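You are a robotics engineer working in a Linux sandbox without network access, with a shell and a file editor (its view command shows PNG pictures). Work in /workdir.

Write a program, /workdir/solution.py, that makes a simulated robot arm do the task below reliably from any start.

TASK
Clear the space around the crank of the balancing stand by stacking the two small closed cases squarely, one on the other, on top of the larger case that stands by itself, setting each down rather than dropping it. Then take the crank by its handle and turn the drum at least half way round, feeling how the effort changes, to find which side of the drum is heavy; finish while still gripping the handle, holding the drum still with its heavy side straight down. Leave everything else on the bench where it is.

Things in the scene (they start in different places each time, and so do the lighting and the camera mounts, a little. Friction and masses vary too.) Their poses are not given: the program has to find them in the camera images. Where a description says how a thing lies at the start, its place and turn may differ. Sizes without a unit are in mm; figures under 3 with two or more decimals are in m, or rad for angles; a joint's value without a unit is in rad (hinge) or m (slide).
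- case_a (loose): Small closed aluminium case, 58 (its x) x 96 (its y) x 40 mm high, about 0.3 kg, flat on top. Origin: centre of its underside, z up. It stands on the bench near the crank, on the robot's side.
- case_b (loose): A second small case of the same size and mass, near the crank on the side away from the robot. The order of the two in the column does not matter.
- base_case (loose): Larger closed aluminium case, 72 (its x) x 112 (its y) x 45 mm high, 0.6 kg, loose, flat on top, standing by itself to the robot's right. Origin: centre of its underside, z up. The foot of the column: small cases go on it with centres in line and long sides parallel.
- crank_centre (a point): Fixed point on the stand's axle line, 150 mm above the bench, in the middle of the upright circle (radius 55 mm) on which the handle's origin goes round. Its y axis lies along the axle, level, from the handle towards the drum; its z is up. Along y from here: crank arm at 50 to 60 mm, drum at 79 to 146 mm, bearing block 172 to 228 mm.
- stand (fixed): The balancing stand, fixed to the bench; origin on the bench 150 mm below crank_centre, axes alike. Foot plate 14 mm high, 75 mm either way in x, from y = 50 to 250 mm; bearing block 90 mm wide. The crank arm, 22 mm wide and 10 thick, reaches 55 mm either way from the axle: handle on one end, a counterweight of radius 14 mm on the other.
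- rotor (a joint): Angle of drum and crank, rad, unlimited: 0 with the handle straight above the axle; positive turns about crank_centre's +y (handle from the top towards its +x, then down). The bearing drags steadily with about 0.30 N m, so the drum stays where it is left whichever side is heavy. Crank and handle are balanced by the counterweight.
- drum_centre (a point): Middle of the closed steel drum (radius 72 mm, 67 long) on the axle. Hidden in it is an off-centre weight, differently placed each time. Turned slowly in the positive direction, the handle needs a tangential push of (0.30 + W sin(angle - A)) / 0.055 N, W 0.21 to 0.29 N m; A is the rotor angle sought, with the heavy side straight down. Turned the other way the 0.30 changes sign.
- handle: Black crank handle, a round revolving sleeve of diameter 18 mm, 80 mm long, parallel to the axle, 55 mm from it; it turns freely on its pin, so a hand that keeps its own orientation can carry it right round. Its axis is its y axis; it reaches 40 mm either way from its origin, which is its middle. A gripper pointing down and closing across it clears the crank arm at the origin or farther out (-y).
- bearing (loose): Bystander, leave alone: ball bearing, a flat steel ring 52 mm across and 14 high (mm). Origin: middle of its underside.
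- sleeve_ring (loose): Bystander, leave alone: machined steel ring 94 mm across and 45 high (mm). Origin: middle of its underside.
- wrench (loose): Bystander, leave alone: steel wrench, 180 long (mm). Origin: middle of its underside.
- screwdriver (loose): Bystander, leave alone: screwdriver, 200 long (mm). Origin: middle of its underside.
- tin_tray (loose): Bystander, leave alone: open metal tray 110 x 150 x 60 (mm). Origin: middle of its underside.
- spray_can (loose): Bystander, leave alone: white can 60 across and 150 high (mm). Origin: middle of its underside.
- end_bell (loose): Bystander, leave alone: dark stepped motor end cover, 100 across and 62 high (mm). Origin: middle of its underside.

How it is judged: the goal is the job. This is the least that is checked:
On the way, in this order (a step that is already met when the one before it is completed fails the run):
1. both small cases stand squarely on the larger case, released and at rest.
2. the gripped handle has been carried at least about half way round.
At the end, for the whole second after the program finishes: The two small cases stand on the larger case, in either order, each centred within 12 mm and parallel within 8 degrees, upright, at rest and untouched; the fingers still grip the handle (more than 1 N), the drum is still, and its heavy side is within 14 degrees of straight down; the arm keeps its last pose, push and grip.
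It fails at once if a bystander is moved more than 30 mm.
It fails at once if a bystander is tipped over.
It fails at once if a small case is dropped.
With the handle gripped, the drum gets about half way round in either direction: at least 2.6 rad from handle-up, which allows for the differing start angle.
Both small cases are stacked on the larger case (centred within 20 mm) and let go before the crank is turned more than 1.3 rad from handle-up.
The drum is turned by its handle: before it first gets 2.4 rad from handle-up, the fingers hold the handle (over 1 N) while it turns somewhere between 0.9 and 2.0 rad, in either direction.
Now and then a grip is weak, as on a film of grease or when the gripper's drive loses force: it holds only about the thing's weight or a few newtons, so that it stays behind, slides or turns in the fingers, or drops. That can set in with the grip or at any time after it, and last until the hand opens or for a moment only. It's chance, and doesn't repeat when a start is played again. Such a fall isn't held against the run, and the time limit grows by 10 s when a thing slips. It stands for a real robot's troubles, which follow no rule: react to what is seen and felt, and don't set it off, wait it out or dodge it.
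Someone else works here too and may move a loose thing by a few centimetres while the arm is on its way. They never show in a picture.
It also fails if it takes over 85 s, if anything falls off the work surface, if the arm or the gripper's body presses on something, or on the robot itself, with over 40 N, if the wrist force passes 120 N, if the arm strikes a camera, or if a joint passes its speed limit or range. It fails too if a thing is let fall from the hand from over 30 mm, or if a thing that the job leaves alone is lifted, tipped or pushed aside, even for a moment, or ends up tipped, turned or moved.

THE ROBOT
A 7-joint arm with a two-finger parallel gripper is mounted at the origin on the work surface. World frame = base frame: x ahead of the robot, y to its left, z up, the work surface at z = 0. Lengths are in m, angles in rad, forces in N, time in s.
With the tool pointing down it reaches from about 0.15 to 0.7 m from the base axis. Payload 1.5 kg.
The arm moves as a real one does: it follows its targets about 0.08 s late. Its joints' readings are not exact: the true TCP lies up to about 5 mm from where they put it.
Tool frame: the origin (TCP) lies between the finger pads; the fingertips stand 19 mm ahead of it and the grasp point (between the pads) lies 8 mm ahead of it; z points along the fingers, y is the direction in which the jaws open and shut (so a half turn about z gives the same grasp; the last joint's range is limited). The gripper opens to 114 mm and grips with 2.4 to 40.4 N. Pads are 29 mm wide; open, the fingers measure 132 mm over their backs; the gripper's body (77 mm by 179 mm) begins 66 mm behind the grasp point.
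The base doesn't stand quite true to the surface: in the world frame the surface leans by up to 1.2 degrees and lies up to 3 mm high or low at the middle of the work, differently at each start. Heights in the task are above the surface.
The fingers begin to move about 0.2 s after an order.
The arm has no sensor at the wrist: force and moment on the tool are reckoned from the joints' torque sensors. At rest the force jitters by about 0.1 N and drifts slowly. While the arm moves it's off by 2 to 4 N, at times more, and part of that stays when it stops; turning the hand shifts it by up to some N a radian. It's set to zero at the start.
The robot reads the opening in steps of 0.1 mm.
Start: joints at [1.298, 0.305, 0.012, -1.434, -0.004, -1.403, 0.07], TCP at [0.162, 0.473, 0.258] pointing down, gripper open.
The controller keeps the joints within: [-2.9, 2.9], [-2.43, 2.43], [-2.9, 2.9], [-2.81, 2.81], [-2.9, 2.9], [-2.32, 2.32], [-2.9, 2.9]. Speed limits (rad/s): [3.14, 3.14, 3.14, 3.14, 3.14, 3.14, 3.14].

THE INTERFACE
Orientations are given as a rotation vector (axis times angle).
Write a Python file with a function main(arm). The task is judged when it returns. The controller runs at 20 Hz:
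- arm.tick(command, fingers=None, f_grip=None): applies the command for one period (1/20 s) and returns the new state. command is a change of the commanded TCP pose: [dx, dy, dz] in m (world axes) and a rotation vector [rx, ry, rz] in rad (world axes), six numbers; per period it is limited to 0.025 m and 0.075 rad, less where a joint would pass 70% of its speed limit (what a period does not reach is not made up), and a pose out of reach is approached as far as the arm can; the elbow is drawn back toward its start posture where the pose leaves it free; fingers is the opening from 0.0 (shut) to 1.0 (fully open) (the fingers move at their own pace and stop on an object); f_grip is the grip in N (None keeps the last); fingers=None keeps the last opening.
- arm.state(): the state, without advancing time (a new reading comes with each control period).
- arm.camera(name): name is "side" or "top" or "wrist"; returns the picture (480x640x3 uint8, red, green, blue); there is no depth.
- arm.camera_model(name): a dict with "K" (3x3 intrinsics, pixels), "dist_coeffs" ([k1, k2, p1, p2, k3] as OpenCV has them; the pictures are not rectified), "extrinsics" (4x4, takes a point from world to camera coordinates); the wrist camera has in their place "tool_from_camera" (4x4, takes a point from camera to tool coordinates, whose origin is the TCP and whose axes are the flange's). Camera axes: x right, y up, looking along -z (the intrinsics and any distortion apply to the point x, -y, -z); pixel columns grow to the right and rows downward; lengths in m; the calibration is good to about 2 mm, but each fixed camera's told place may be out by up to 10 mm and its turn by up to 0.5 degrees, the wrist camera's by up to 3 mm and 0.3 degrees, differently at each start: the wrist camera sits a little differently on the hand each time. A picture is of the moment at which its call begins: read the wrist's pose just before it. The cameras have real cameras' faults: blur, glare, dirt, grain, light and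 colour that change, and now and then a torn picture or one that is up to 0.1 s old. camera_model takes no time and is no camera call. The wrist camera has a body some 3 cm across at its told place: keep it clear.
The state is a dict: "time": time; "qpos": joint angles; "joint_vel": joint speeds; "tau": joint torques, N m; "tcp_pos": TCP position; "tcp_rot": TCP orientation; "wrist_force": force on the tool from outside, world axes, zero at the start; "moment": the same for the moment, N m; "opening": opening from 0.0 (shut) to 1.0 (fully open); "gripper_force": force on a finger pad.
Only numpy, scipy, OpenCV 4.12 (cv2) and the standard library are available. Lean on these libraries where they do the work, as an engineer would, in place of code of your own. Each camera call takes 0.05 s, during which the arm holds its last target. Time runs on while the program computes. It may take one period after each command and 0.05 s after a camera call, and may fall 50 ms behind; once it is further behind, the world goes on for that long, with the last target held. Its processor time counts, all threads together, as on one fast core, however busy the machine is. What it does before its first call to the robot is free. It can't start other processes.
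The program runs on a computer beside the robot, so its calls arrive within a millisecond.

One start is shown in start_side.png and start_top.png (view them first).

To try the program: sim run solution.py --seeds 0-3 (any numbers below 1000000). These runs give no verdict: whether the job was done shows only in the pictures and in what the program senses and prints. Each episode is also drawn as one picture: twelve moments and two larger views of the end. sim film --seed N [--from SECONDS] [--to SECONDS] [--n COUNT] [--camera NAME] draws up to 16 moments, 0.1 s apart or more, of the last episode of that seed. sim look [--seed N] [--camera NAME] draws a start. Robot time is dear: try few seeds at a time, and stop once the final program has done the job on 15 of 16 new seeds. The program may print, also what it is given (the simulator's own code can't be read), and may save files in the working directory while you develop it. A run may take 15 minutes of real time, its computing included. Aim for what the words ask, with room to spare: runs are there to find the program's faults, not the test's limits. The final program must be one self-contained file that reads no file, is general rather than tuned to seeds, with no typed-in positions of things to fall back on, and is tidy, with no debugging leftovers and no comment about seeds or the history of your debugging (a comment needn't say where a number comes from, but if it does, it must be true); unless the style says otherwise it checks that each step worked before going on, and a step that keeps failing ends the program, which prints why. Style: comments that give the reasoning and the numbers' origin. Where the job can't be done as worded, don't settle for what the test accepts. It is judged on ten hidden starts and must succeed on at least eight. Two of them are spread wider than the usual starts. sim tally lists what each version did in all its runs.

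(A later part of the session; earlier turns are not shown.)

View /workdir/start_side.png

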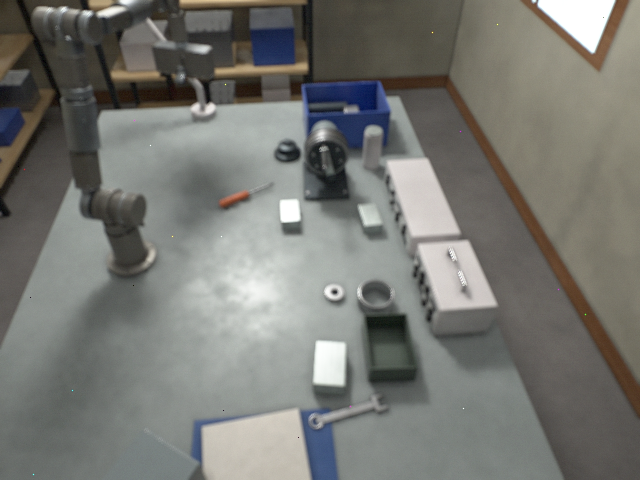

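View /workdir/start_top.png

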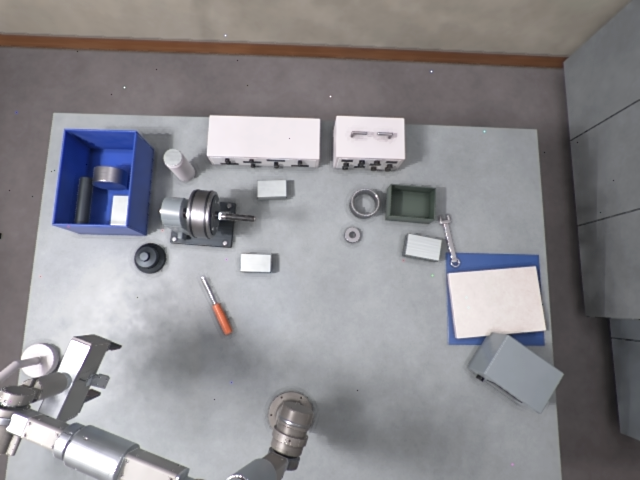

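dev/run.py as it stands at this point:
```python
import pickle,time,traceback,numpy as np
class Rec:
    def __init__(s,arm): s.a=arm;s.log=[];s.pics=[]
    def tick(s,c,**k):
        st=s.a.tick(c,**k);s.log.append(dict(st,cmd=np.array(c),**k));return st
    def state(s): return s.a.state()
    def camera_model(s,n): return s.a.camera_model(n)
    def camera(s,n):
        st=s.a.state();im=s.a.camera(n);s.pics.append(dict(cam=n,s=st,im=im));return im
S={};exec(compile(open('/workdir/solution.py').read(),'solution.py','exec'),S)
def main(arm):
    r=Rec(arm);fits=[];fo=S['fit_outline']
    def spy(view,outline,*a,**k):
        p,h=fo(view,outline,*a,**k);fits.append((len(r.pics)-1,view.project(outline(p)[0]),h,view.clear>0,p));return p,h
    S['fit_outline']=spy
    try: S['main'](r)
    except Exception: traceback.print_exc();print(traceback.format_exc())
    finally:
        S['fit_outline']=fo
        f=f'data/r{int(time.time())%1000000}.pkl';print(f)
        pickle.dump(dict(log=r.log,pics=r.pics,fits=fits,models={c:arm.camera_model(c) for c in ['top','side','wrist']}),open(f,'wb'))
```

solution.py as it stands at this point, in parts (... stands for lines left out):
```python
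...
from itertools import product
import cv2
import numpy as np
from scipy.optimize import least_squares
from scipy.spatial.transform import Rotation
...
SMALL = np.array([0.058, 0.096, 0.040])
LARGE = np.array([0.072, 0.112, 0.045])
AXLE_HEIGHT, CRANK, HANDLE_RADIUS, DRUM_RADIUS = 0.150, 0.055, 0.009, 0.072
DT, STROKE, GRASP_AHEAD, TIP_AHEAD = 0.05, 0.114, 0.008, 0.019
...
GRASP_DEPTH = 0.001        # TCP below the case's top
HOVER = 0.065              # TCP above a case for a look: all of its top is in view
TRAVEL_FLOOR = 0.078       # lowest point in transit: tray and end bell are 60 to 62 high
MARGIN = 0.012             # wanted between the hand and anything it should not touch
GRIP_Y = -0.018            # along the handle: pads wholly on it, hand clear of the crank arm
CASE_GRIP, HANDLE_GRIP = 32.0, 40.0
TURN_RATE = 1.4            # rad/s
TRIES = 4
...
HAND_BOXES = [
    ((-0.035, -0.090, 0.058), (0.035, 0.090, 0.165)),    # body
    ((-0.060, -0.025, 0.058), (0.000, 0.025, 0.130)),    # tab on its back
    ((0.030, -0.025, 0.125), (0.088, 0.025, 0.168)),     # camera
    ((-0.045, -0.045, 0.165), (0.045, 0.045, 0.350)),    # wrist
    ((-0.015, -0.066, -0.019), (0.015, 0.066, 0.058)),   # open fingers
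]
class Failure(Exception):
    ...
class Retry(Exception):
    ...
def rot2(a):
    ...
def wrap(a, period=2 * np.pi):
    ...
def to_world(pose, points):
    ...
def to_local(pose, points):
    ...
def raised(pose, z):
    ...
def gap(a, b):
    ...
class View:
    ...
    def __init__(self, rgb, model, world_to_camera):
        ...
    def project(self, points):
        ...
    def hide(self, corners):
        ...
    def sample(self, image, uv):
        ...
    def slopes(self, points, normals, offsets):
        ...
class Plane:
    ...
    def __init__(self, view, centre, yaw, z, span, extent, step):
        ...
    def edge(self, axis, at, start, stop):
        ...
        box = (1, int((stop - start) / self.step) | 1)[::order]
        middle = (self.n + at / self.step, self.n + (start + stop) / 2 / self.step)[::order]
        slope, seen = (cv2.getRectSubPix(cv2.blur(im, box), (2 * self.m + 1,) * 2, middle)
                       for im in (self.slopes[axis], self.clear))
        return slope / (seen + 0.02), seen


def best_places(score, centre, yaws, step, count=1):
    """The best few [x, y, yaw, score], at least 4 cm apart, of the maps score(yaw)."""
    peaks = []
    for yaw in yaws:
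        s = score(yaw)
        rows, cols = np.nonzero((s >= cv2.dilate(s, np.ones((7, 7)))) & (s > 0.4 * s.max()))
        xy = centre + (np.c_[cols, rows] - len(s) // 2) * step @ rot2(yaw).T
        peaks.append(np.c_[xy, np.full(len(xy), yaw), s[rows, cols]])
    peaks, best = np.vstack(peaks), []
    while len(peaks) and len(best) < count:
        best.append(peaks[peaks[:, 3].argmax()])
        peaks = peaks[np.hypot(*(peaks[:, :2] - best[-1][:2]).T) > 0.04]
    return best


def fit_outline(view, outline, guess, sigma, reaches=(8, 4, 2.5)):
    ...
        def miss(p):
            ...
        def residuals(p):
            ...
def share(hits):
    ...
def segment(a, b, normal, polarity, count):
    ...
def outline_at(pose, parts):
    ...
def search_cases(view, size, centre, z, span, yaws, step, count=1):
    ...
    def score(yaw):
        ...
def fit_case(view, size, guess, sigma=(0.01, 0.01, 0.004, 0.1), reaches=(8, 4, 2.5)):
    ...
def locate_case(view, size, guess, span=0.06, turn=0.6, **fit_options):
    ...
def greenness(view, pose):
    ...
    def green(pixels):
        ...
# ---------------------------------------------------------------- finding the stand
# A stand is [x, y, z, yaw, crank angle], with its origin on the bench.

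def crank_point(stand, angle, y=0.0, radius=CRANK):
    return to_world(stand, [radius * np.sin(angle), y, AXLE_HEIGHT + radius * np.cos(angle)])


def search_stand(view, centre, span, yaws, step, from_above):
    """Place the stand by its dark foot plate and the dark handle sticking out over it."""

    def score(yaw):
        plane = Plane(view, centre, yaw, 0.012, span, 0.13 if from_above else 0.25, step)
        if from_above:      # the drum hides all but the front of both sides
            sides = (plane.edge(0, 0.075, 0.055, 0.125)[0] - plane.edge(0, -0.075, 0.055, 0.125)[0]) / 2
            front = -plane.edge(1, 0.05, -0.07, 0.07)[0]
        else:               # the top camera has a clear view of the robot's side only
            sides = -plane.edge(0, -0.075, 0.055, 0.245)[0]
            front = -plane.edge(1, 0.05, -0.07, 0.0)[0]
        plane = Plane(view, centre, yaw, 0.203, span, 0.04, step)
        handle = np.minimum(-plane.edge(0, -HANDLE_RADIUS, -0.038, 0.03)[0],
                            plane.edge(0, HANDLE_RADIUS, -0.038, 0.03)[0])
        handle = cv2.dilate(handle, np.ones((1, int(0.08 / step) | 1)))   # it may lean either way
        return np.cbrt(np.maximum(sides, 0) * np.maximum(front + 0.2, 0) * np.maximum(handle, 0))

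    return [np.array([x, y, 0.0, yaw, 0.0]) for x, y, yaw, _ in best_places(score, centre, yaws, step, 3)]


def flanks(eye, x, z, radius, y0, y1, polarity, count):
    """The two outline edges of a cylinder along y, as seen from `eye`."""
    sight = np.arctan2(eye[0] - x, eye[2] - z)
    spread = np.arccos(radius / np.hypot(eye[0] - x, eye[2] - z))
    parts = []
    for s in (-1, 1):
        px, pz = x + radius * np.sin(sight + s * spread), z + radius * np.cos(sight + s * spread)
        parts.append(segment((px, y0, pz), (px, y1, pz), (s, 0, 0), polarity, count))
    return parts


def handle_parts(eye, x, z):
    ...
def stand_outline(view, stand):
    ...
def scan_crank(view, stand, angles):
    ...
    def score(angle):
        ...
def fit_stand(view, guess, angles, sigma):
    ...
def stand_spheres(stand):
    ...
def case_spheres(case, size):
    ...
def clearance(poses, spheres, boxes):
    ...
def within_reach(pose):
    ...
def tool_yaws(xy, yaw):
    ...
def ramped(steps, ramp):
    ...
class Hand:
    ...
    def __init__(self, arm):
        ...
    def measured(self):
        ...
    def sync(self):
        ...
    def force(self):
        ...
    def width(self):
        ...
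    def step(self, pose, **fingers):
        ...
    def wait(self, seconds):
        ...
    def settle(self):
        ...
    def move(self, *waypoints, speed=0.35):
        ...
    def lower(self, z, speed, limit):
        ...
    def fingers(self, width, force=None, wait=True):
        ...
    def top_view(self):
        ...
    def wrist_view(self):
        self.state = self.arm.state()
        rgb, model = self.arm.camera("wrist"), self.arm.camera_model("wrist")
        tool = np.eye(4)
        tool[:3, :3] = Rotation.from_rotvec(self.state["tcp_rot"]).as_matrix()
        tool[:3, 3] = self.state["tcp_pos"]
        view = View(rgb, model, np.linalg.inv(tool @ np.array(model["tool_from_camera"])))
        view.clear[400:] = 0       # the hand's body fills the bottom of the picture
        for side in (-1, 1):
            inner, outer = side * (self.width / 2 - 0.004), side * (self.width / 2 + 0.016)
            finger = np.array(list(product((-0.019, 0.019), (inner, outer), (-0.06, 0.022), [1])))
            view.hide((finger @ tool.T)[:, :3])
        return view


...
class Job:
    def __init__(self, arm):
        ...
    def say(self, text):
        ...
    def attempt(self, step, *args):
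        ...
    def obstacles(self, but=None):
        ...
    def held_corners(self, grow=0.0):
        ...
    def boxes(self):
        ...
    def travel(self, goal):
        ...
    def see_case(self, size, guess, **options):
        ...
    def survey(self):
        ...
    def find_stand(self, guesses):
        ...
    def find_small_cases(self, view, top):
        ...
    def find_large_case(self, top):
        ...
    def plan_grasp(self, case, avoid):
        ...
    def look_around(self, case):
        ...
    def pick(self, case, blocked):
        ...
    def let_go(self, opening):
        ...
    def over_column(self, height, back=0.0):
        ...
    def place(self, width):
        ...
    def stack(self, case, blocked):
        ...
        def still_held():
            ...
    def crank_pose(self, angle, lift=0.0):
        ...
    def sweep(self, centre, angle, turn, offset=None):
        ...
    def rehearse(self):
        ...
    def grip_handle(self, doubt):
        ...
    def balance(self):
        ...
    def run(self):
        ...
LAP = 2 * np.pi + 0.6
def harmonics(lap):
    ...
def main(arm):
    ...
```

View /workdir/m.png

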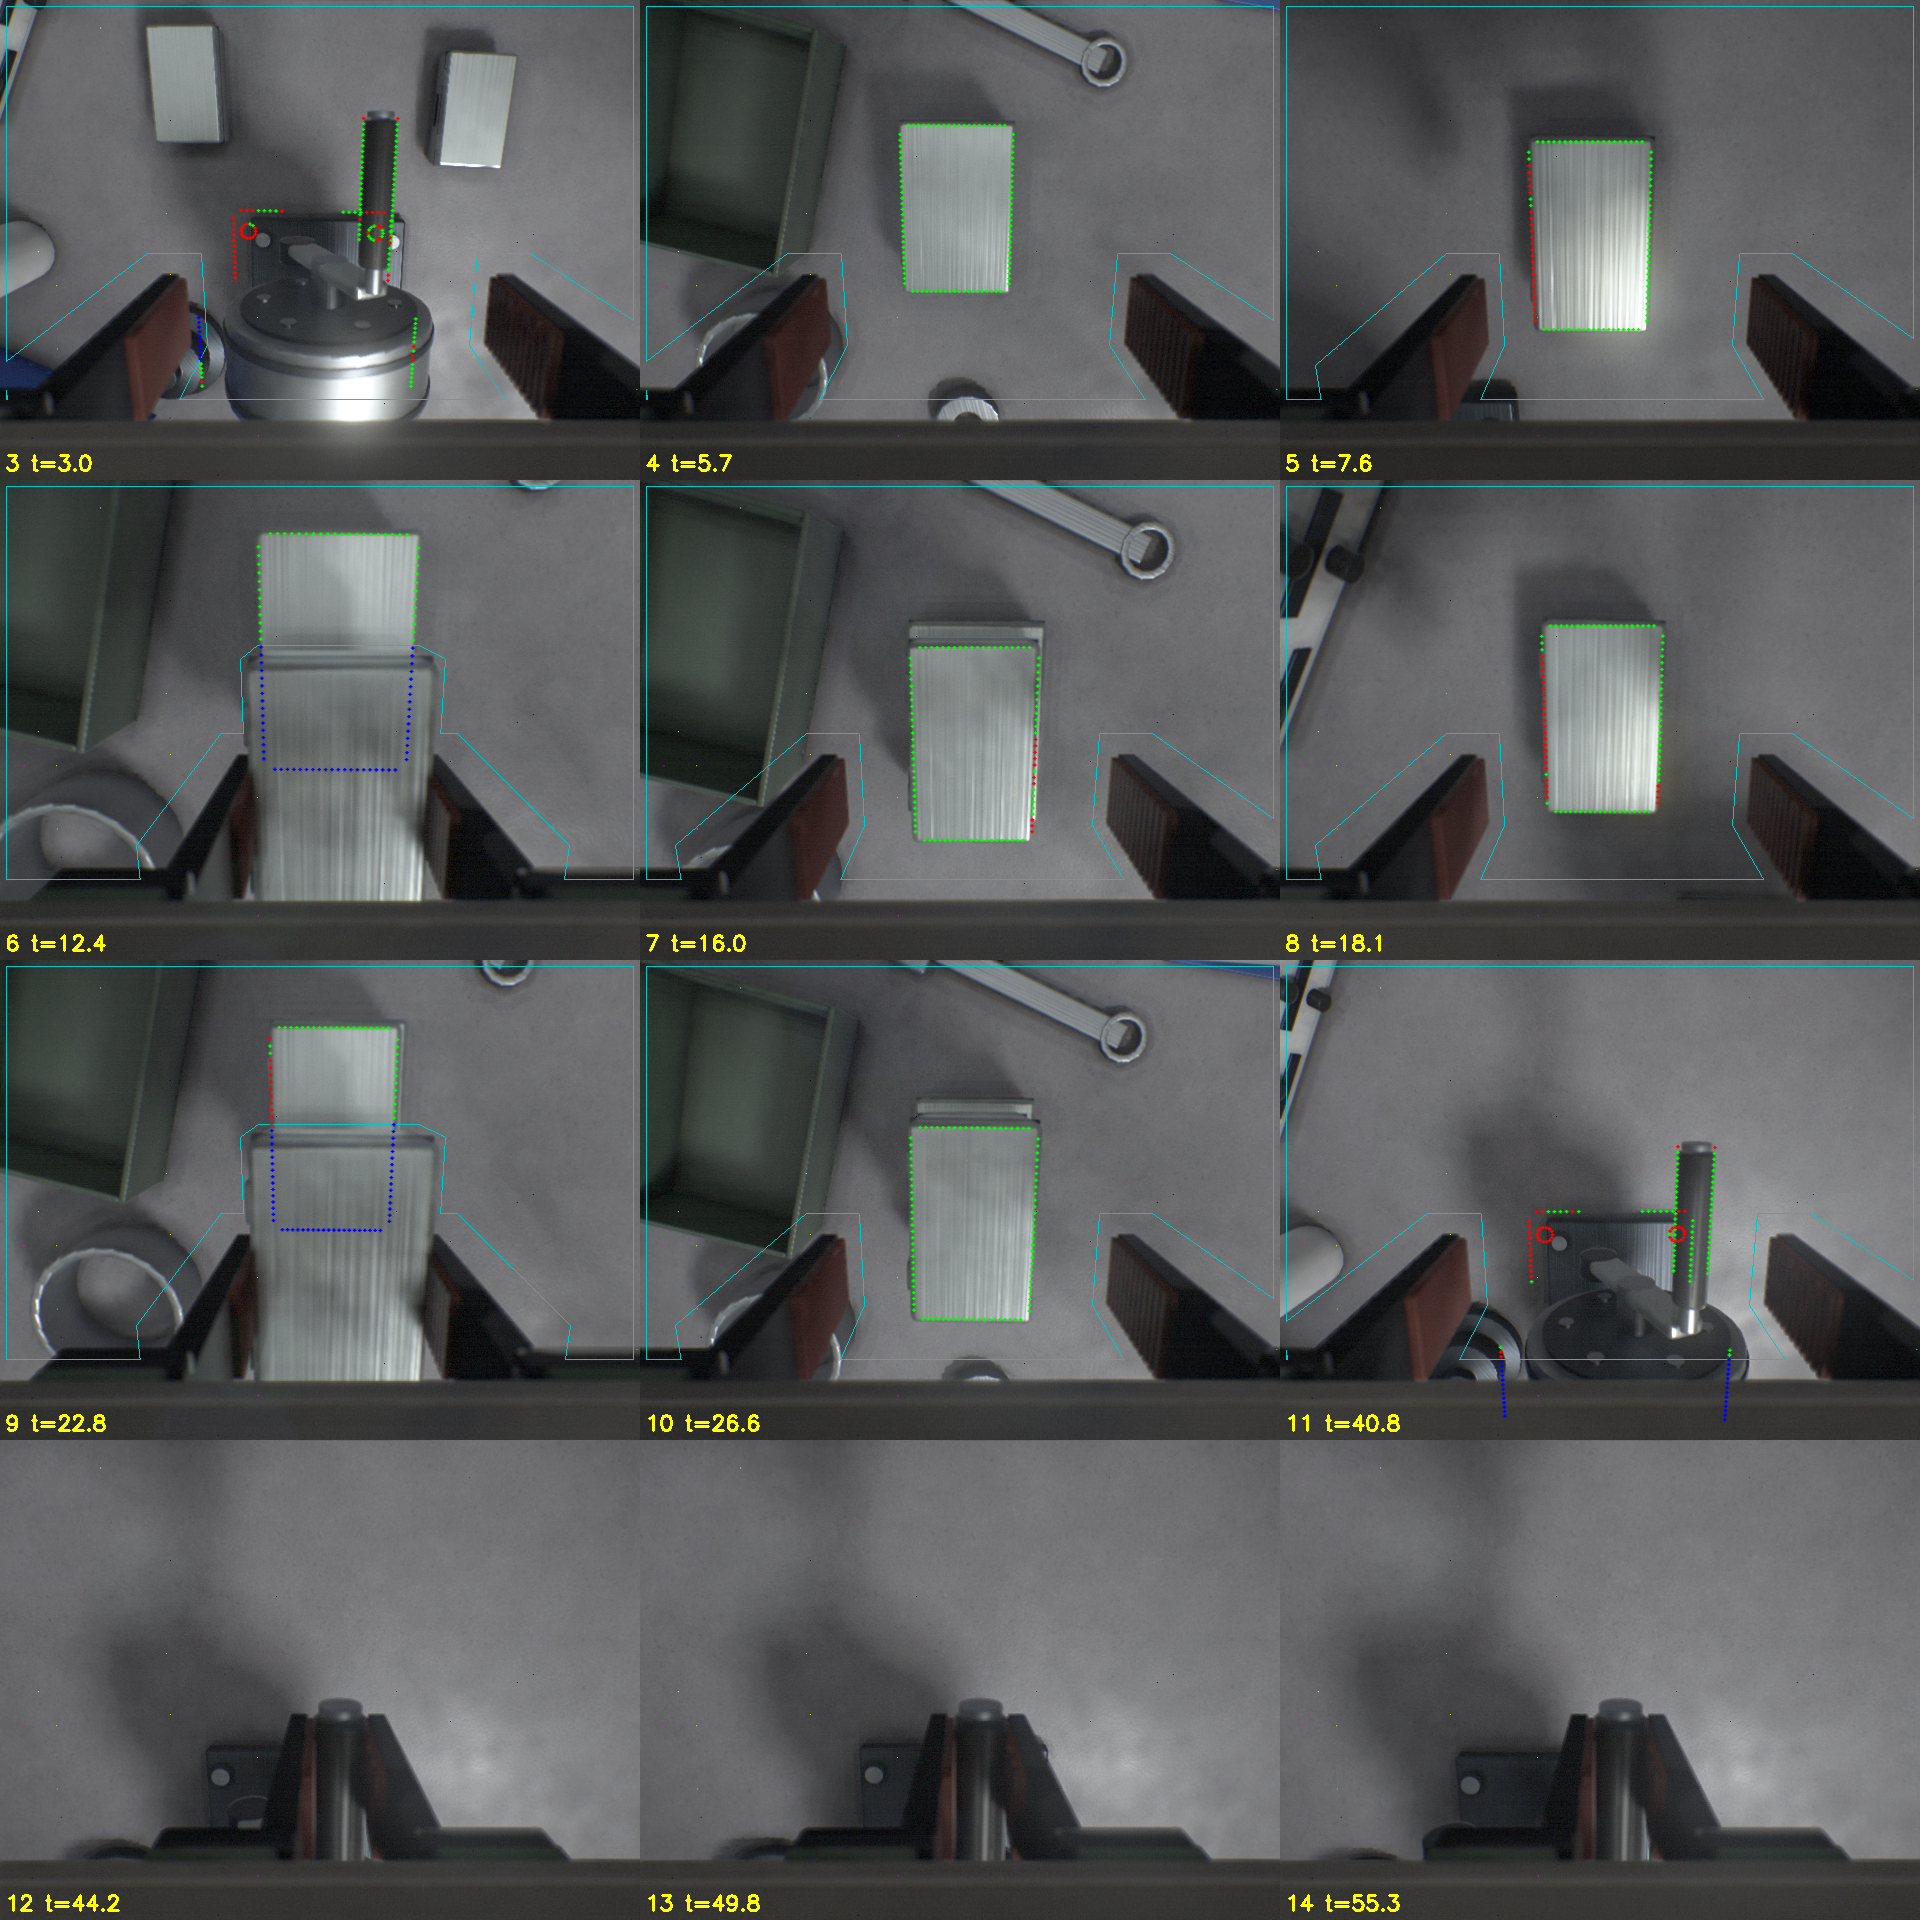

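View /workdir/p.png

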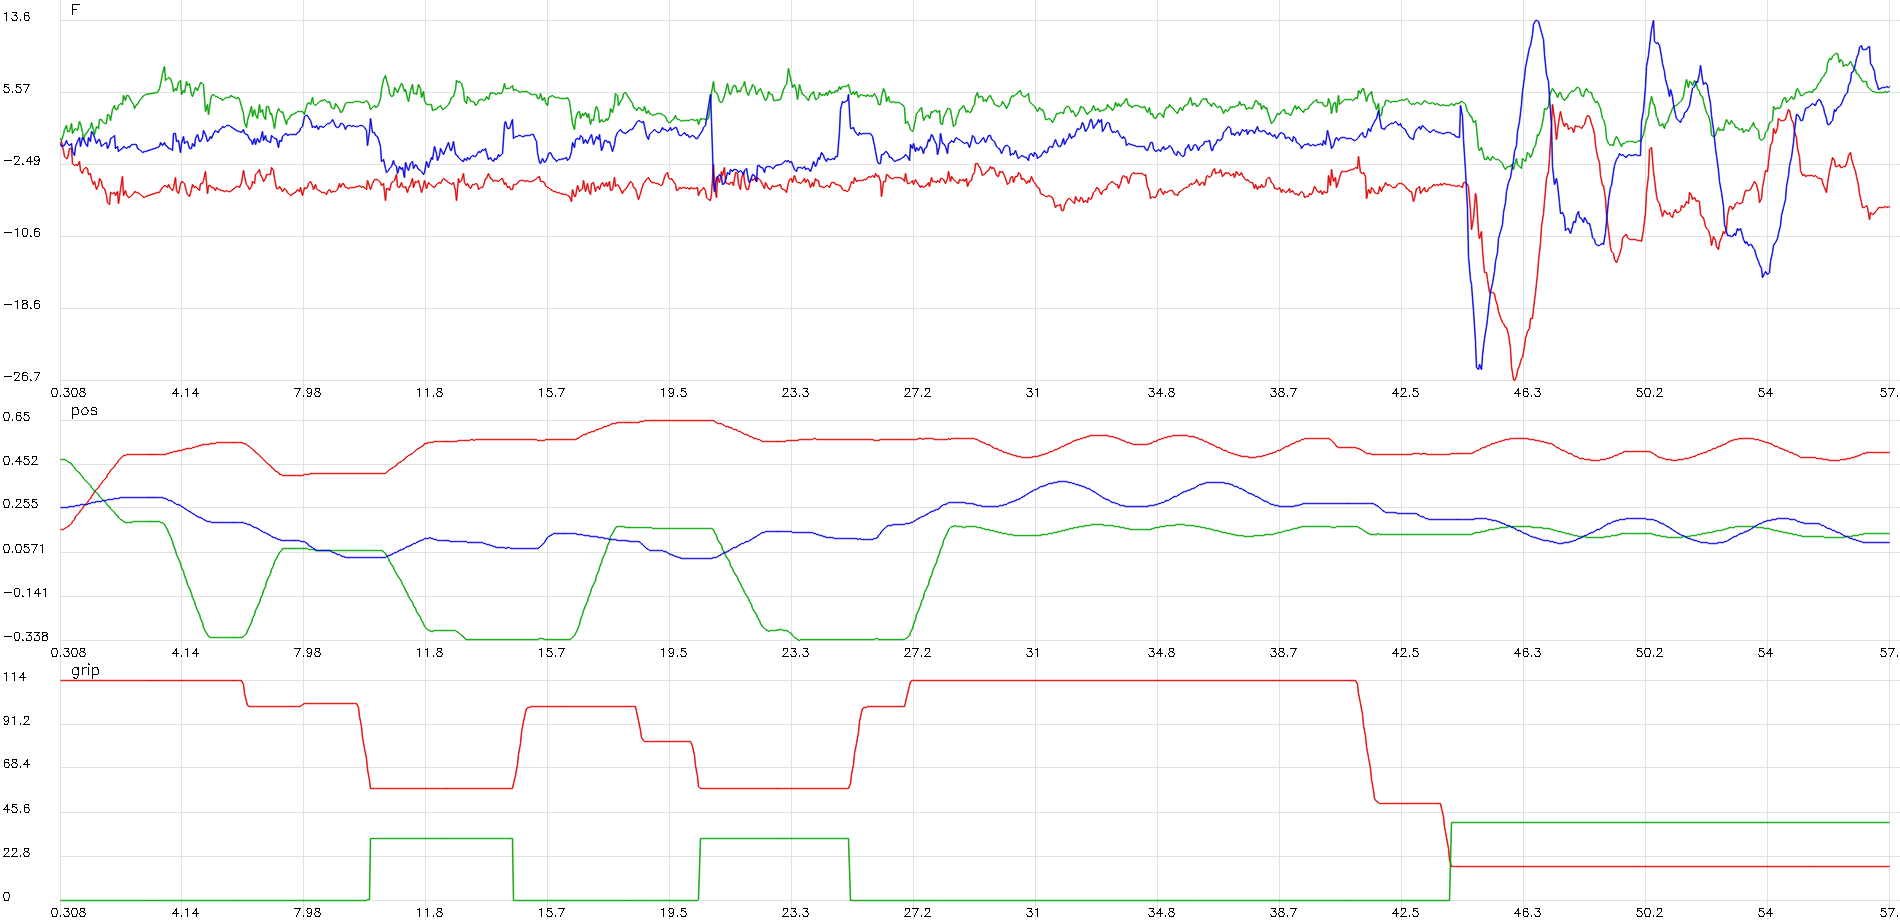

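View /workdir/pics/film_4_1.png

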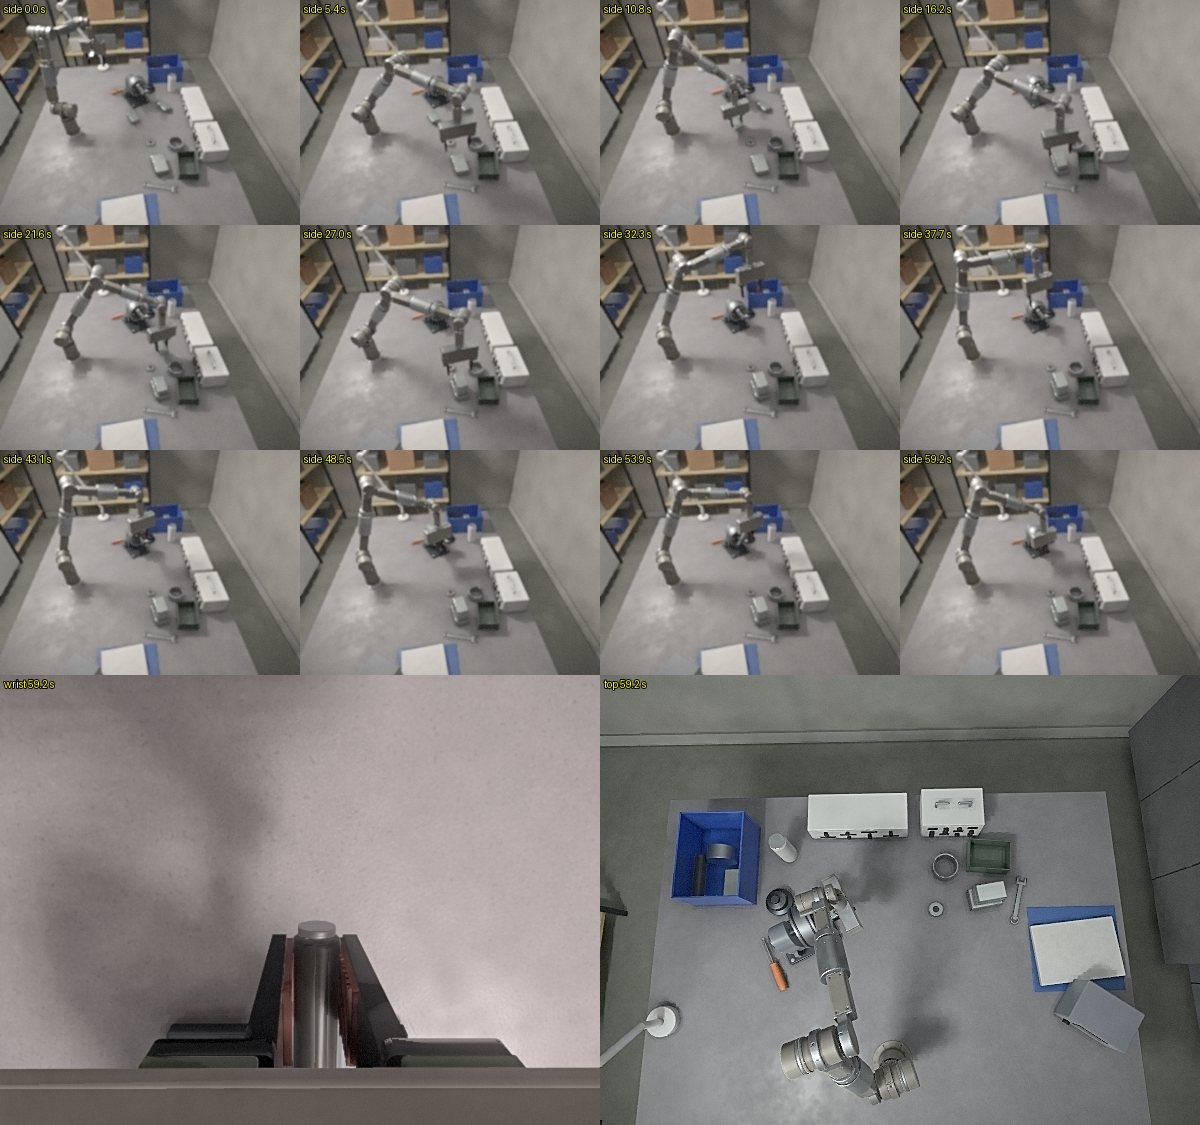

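```bash
cd /workdir; cat > dev/p2.py <<'E'
import sys;sys.path.insert(0,'/workdir/dev')
from run import Rec,S
import numpy as np,pickle,time
def main(arm):
    r=Rec(arm);j=S['Job'](r);top=j.hand.top_view()
    g=j.stand=S['search_stand'](top,np.array([0.52, 0.05]), 0.28, np.radians(np.arange(-60, 61, 4)), 0.0035, False)[0]
    j.travel(np.r_[S['to_world'](g,(0,.02,.30)),g[3]-np.pi/2]);j.hand.wrist_view()
    j.travel(np.r_[S['to_world'](g,(0.06,.02,.30)),g[3]-np.pi/2]);j.hand.wrist_view()
    f=f'data/v{int(time.time()*1000)%10**9}.pkl';print(f)
    pickle.dump(dict(g=g,log=r.log,pics=r.pics,models={c:arm.camera_model(c) for c in ['top','side','wrist']}),open(f,'wb'))
E
sim run dev/p2.py --seeds 5,9,11,13,14,18,27,39,46 | grep -E "seed.*ran|data|rror"
python3 -c "
import pickle,glob,cv2,numpy as np
ims=[pickle.load(open(f,'rb'))['pics'][3]['im'][...,::-1] for f in sorted(glob.glob('data/v*'))]
cv2.imwrite('m.png',np.vstack([np.hstack(ims[i:i+3]) for i in range(0,9,3)]))"
```

View /workdir/m.png

```text
seed 5: ran (5.84 s, 0.09 s of it while the program computed)
    data/v214518635.pkl
seed 9: ran (6.1 s, 0.1 s of it while the program computed)
    data/v214519551.pkl
seed 11: ran (6.02 s, 0.12 s of it while the program computed)
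    data/v214518944.pkl
seed 13: ran (5.83 s, 0.08 s of it while the program computed)
    data/v214518343.pkl
seed 14: ran (6.13 s, 0.08 s of it while the program computed)
    data/v214534415.pkl
seed 18: ran (5.58 s, 0.07 s of it while the program computed)
    data/v214534495.pkl
seed 27: ran (6.06 s, 0.11 s of it while the program computed)
    data/v214532901.pkl
seed 39: ran (5.87 s, 0.12 s of it while the program computed)
    data/v214534263.pkl
seed 46: ran (5.87 s, 0.07 s of it while the program computed)
    data/v214544458.pkl
```

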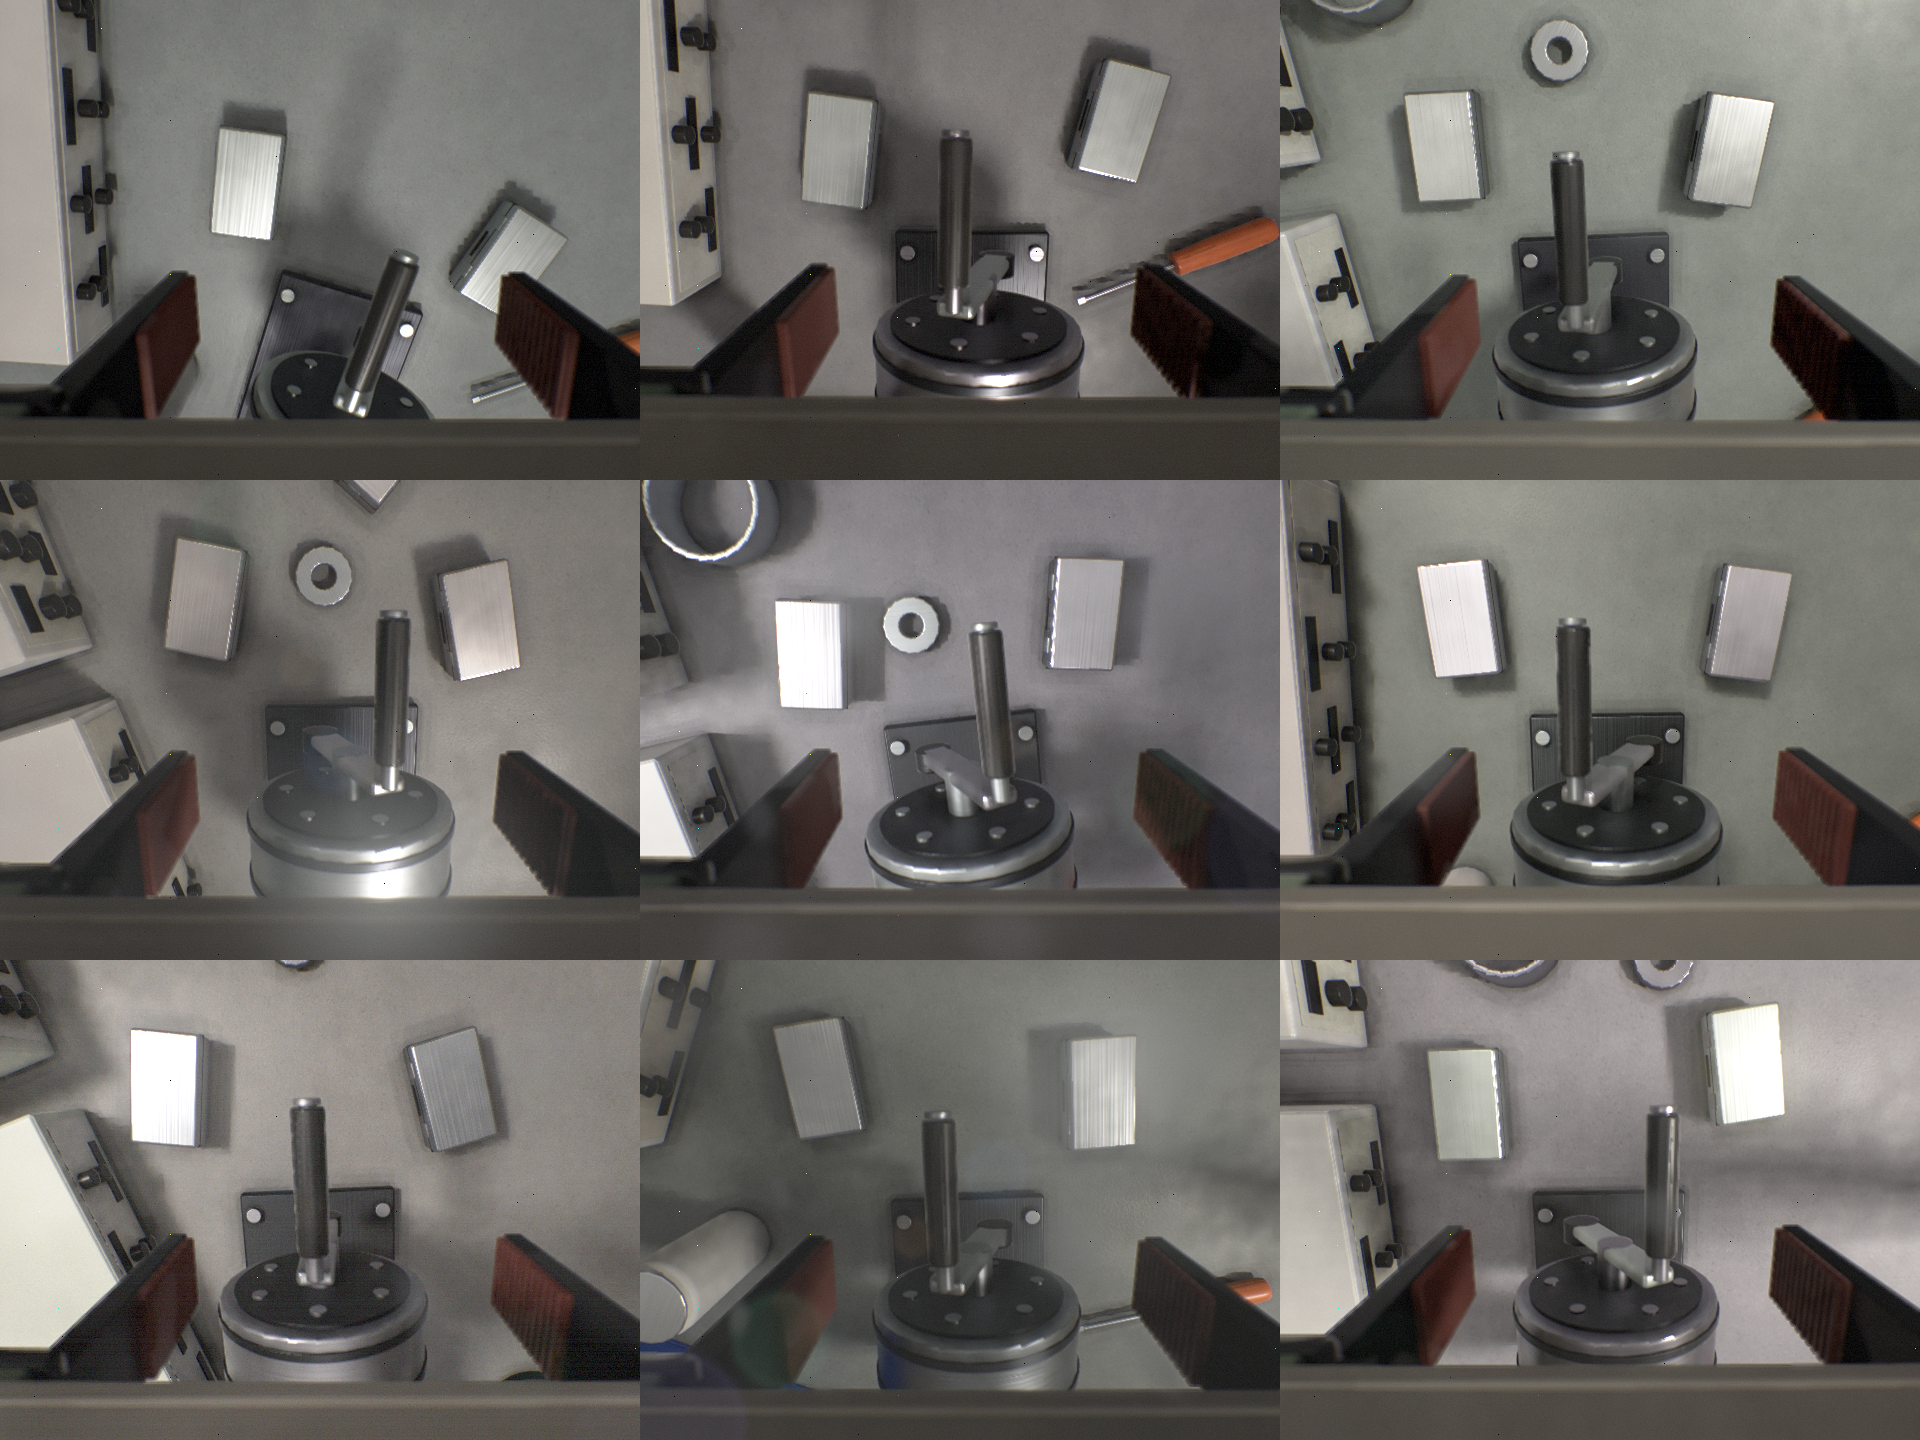

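```bash
cd /workdir; cat > dev/lib.py <<'E'
import sys;sys.path.insert(0,'/workdir')
import pickle,glob,cv2,numpy as np,time
import solution as S
from solution import *
np.set_printoptions(precision=4,suppress=True,linewidth=170)
class Fake:
    def __init__(s,d,i): s.d=d;s.p=d['pics'][i]
    def state(s): return s.p['s']
    def camera(s,n): return s.p['im']
    def camera_model(s,n): return s.d['models'][n]
def wv(d,i): return Hand(Fake(d,i)).wrist_view()
def tv(d): return Hand(Fake(d,0)).top_view()
def load(p): return [pickle.load(open(f,'rb')) for f in sorted(glob.glob(p))]
def draw(v,pts,h=None,im=None):
    im=v.rgb[...,::-1].copy() if im is None else im
    for n,u in enumerate(v.project(pts)):
        k=1 if h is None else h[n]
        cv2.circle(im,(int(u[0]*16),int(u[1]*16)),14,(0,255,0) if k==1 else (0,0,255) if k==0 else (255,0,0),-1,cv2.LINE_AA,4)
    return im
def sheet(ims,n=3,f='m.png'):
    ims=list(ims)
    while len(ims)%n: ims.append(ims[0]*0)
    cv2.imwrite(f,np.vstack([np.hstack(ims[i:i+n]) for i in range(0,len(ims),n)]))
E
python3 - <<'E'
import re
s=open('/workdir/solution.py').read()
a=s.index('def search_stand(');b=s.index('def flanks(')
s=s[:a]+'''def handle_score(view, centre, yaw, span, step):
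    """How well a dark bar shows where the handle of a stand at each origin may be."""
    plane = Plane(view, centre, yaw, AXLE_HEIGHT + 0.95 * CRANK, span, 0.04, step)
    bar = np.minimum(-plane.edge(0, -HANDLE_RADIUS, -0.038, 0.03)[0],
                     plane.edge(0, HANDLE_RADIUS, -0.038, 0.03)[0])
    return np.maximum(cv2.dilate(bar, np.ones((1, int(0.08 / step) | 1))), 0)   # it may lean either way


def stands_from_top(view):
    """Likely stands in the top picture, where the drum hides the far side of the foot plate.
    Searched: the arm's working area ahead, with the handle pointing roughly to the right."""
    centre, span, step = np.array([0.52, 0.05]), 0.28, 0.0035

    def score(yaw):
        plane = Plane(view, centre, yaw, 0.012, span, 0.25, step)
        side = np.minimum(-plane.edge(0, -0.075, 0.055, 0.15)[0], -plane.edge(0, -0.075, 0.15, 0.245)[0])
        front = -plane.edge(1, 0.05, -0.07, 0.0)[0]
        return np.maximum(side + 0.2, 0) * np.maximum(front + 0.2, 0) * handle_score(view, centre, yaw, span, step)

    found = best_places(score, centre, np.radians(np.arange(-60, 61, 3)), step, 3)
    return [np.array([x, y, 0.0, yaw, 0.0]) for x, y, yaw, _ in found]


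def stands_from_wrist(view, guess):
    """Likely stands in a wrist picture, by the dark foot plate's front end and the handle."""
    span, step = 0.08, 0.002

    def score(yaw):
        plane = Plane(view, guess[:2], yaw, 0.012, span, 0.13, step)
        total = handle_score(view, guess[:2], yaw, span, step)
        for side in (-1, 1):    # the handle may hide part of either corner
            total = total * np.maximum(side * plane.edge(0, side * 0.075, 0.052, 0.105)[0] + 0.5, 0)
            total = total * np.maximum(0.3 - plane.edge(1, 0.05, side * 0.04 - 0.033, side * 0.04 + 0.033)[0], 0)
        return total ** 0.3

    found = best_places(score, guess[:2], guess[3] + np.arange(-0.4, 0.41, 0.04), step, 5, apart=0.008)
    return [np.array([x, y, 0.0, yaw, 0.0]) for x, y, yaw, _ in found]


'''+s[b:]
s=s.replace('def best_places(score, centre, yaws, step, count=1):\n    """The best few [x, y, yaw, score], at least 4 cm apart, of','def best_places(score, centre, yaws, step, count=1, apart=0.04):\n    """The best few [x, y, yaw, score], some way apart, of').replace('.T) > 0.04]','.T) > apart]').replace('view.clear[400:]','view.clear[380:]')
open('/workdir/solution.py','w').write(s)
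E
cat > dev/t3.py <<'E'
from lib import *
ims=[]
def ring(c,r): 
    a=np.linspace(0,2*np.pi,40);return np.c_[r*np.sin(a),a*0+c,.15+r*np.cos(a)]
for d in load('data/v*')[:9]:
    v=wv(d,3);g=stands_from_top(tv(d))[0];t=time.time();c=stands_from_wrist(v,d['g']);print(g,c[0],time.time()-t)
    st,h=fit_outline(v,lambda p:stand_outline(v,p),np.r_[c[0][:4],scan_crank(v,c[0],np.arange(-1,1,.02))],(.005,.005,.004,.05,.1));print(st)
    im=cv2.resize(v.rgb[...,::-1],None,fx=2,fy=2,interpolation=2);P=v.P.copy();v.P=np.array([[2,0,.5],[0,2,.5],[0,0,1]])@P
    im=draw(v,stand_outline(v,st)[0],h,im);draw(v,to_world(st,np.r_[ring(.079,.06),ring(.09,.072),[[0,-.04,0]]]),None,im)
    ims.append(im[220:860,340:980])
sheet(ims)
E
python3 dev/t3.py
```

View /workdir/m.png

```text
[ 0.5684  0.1097  0.     -0.1571  0.    ] [ 0.5617  0.1805  0.     -0.2102  0.    ] 0.1057882308959961
[ 0.5596  0.1884 -0.0087 -0.2322 -0.13  ]
[0.5555 0.1745 0.     0.0524 0.    ] [0.5566 0.1794 0.     0.0698 0.    ] 0.10755205154418945
[0.5546 0.1831 0.0006 0.0562 0.2798]
[ 0.5365 -0.0608  0.     -0.1047  0.    ] [ 0.5499 -0.0549  0.     -0.0996  0.    ] 0.09056901931762695
[ 0.5498 -0.0497 -0.005  -0.1009  0.1403]
[ 0.5772 -0.0459  0.     -0.3142  0.    ] [ 0.5737 -0.0439  0.     -0.2793  0.    ] 0.06153464317321777
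[ 0.5766 -0.0392 -0.0043 -0.2686 -0.3643]
[ 0.5447 -0.085   0.     -0.1571  0.    ] [ 0.5496 -0.0763  0.     -0.0894  0.    ] 0.05321788787841797
[ 0.5493 -0.0731 -0.0011 -0.0949 -0.4768]
[0.5542 0.0658 0.     0.0524 0.    ] [0.559  0.0728 0.     0.0698 0.    ] 0.05471634864807129
[0.5592 0.0766 0.0034 0.0853 0.3674]
[ 0.5986  0.0428  0.     -0.3142  0.    ] [ 0.609   0.039   0.     -0.3091  0.    ] 0.08091330528259277
[ 0.6101  0.0427  0.0002 -0.3109  0.006 ]
[0.5348 0.1715 0.     0.4189 0.    ] [0.5376 0.1796 0.     0.4589 0.    ] 0.05842709541320801
[0.5345 0.1846 0.0053 0.463  0.2493]
[ 0.583  -0.0375  0.      0.      0.    ] [ 0.591  -0.0369  0.      0.08    0.    ] 0.06241202354431152
[ 0.5864 -0.0294 -0.0052  0.028  -0.5496]
```

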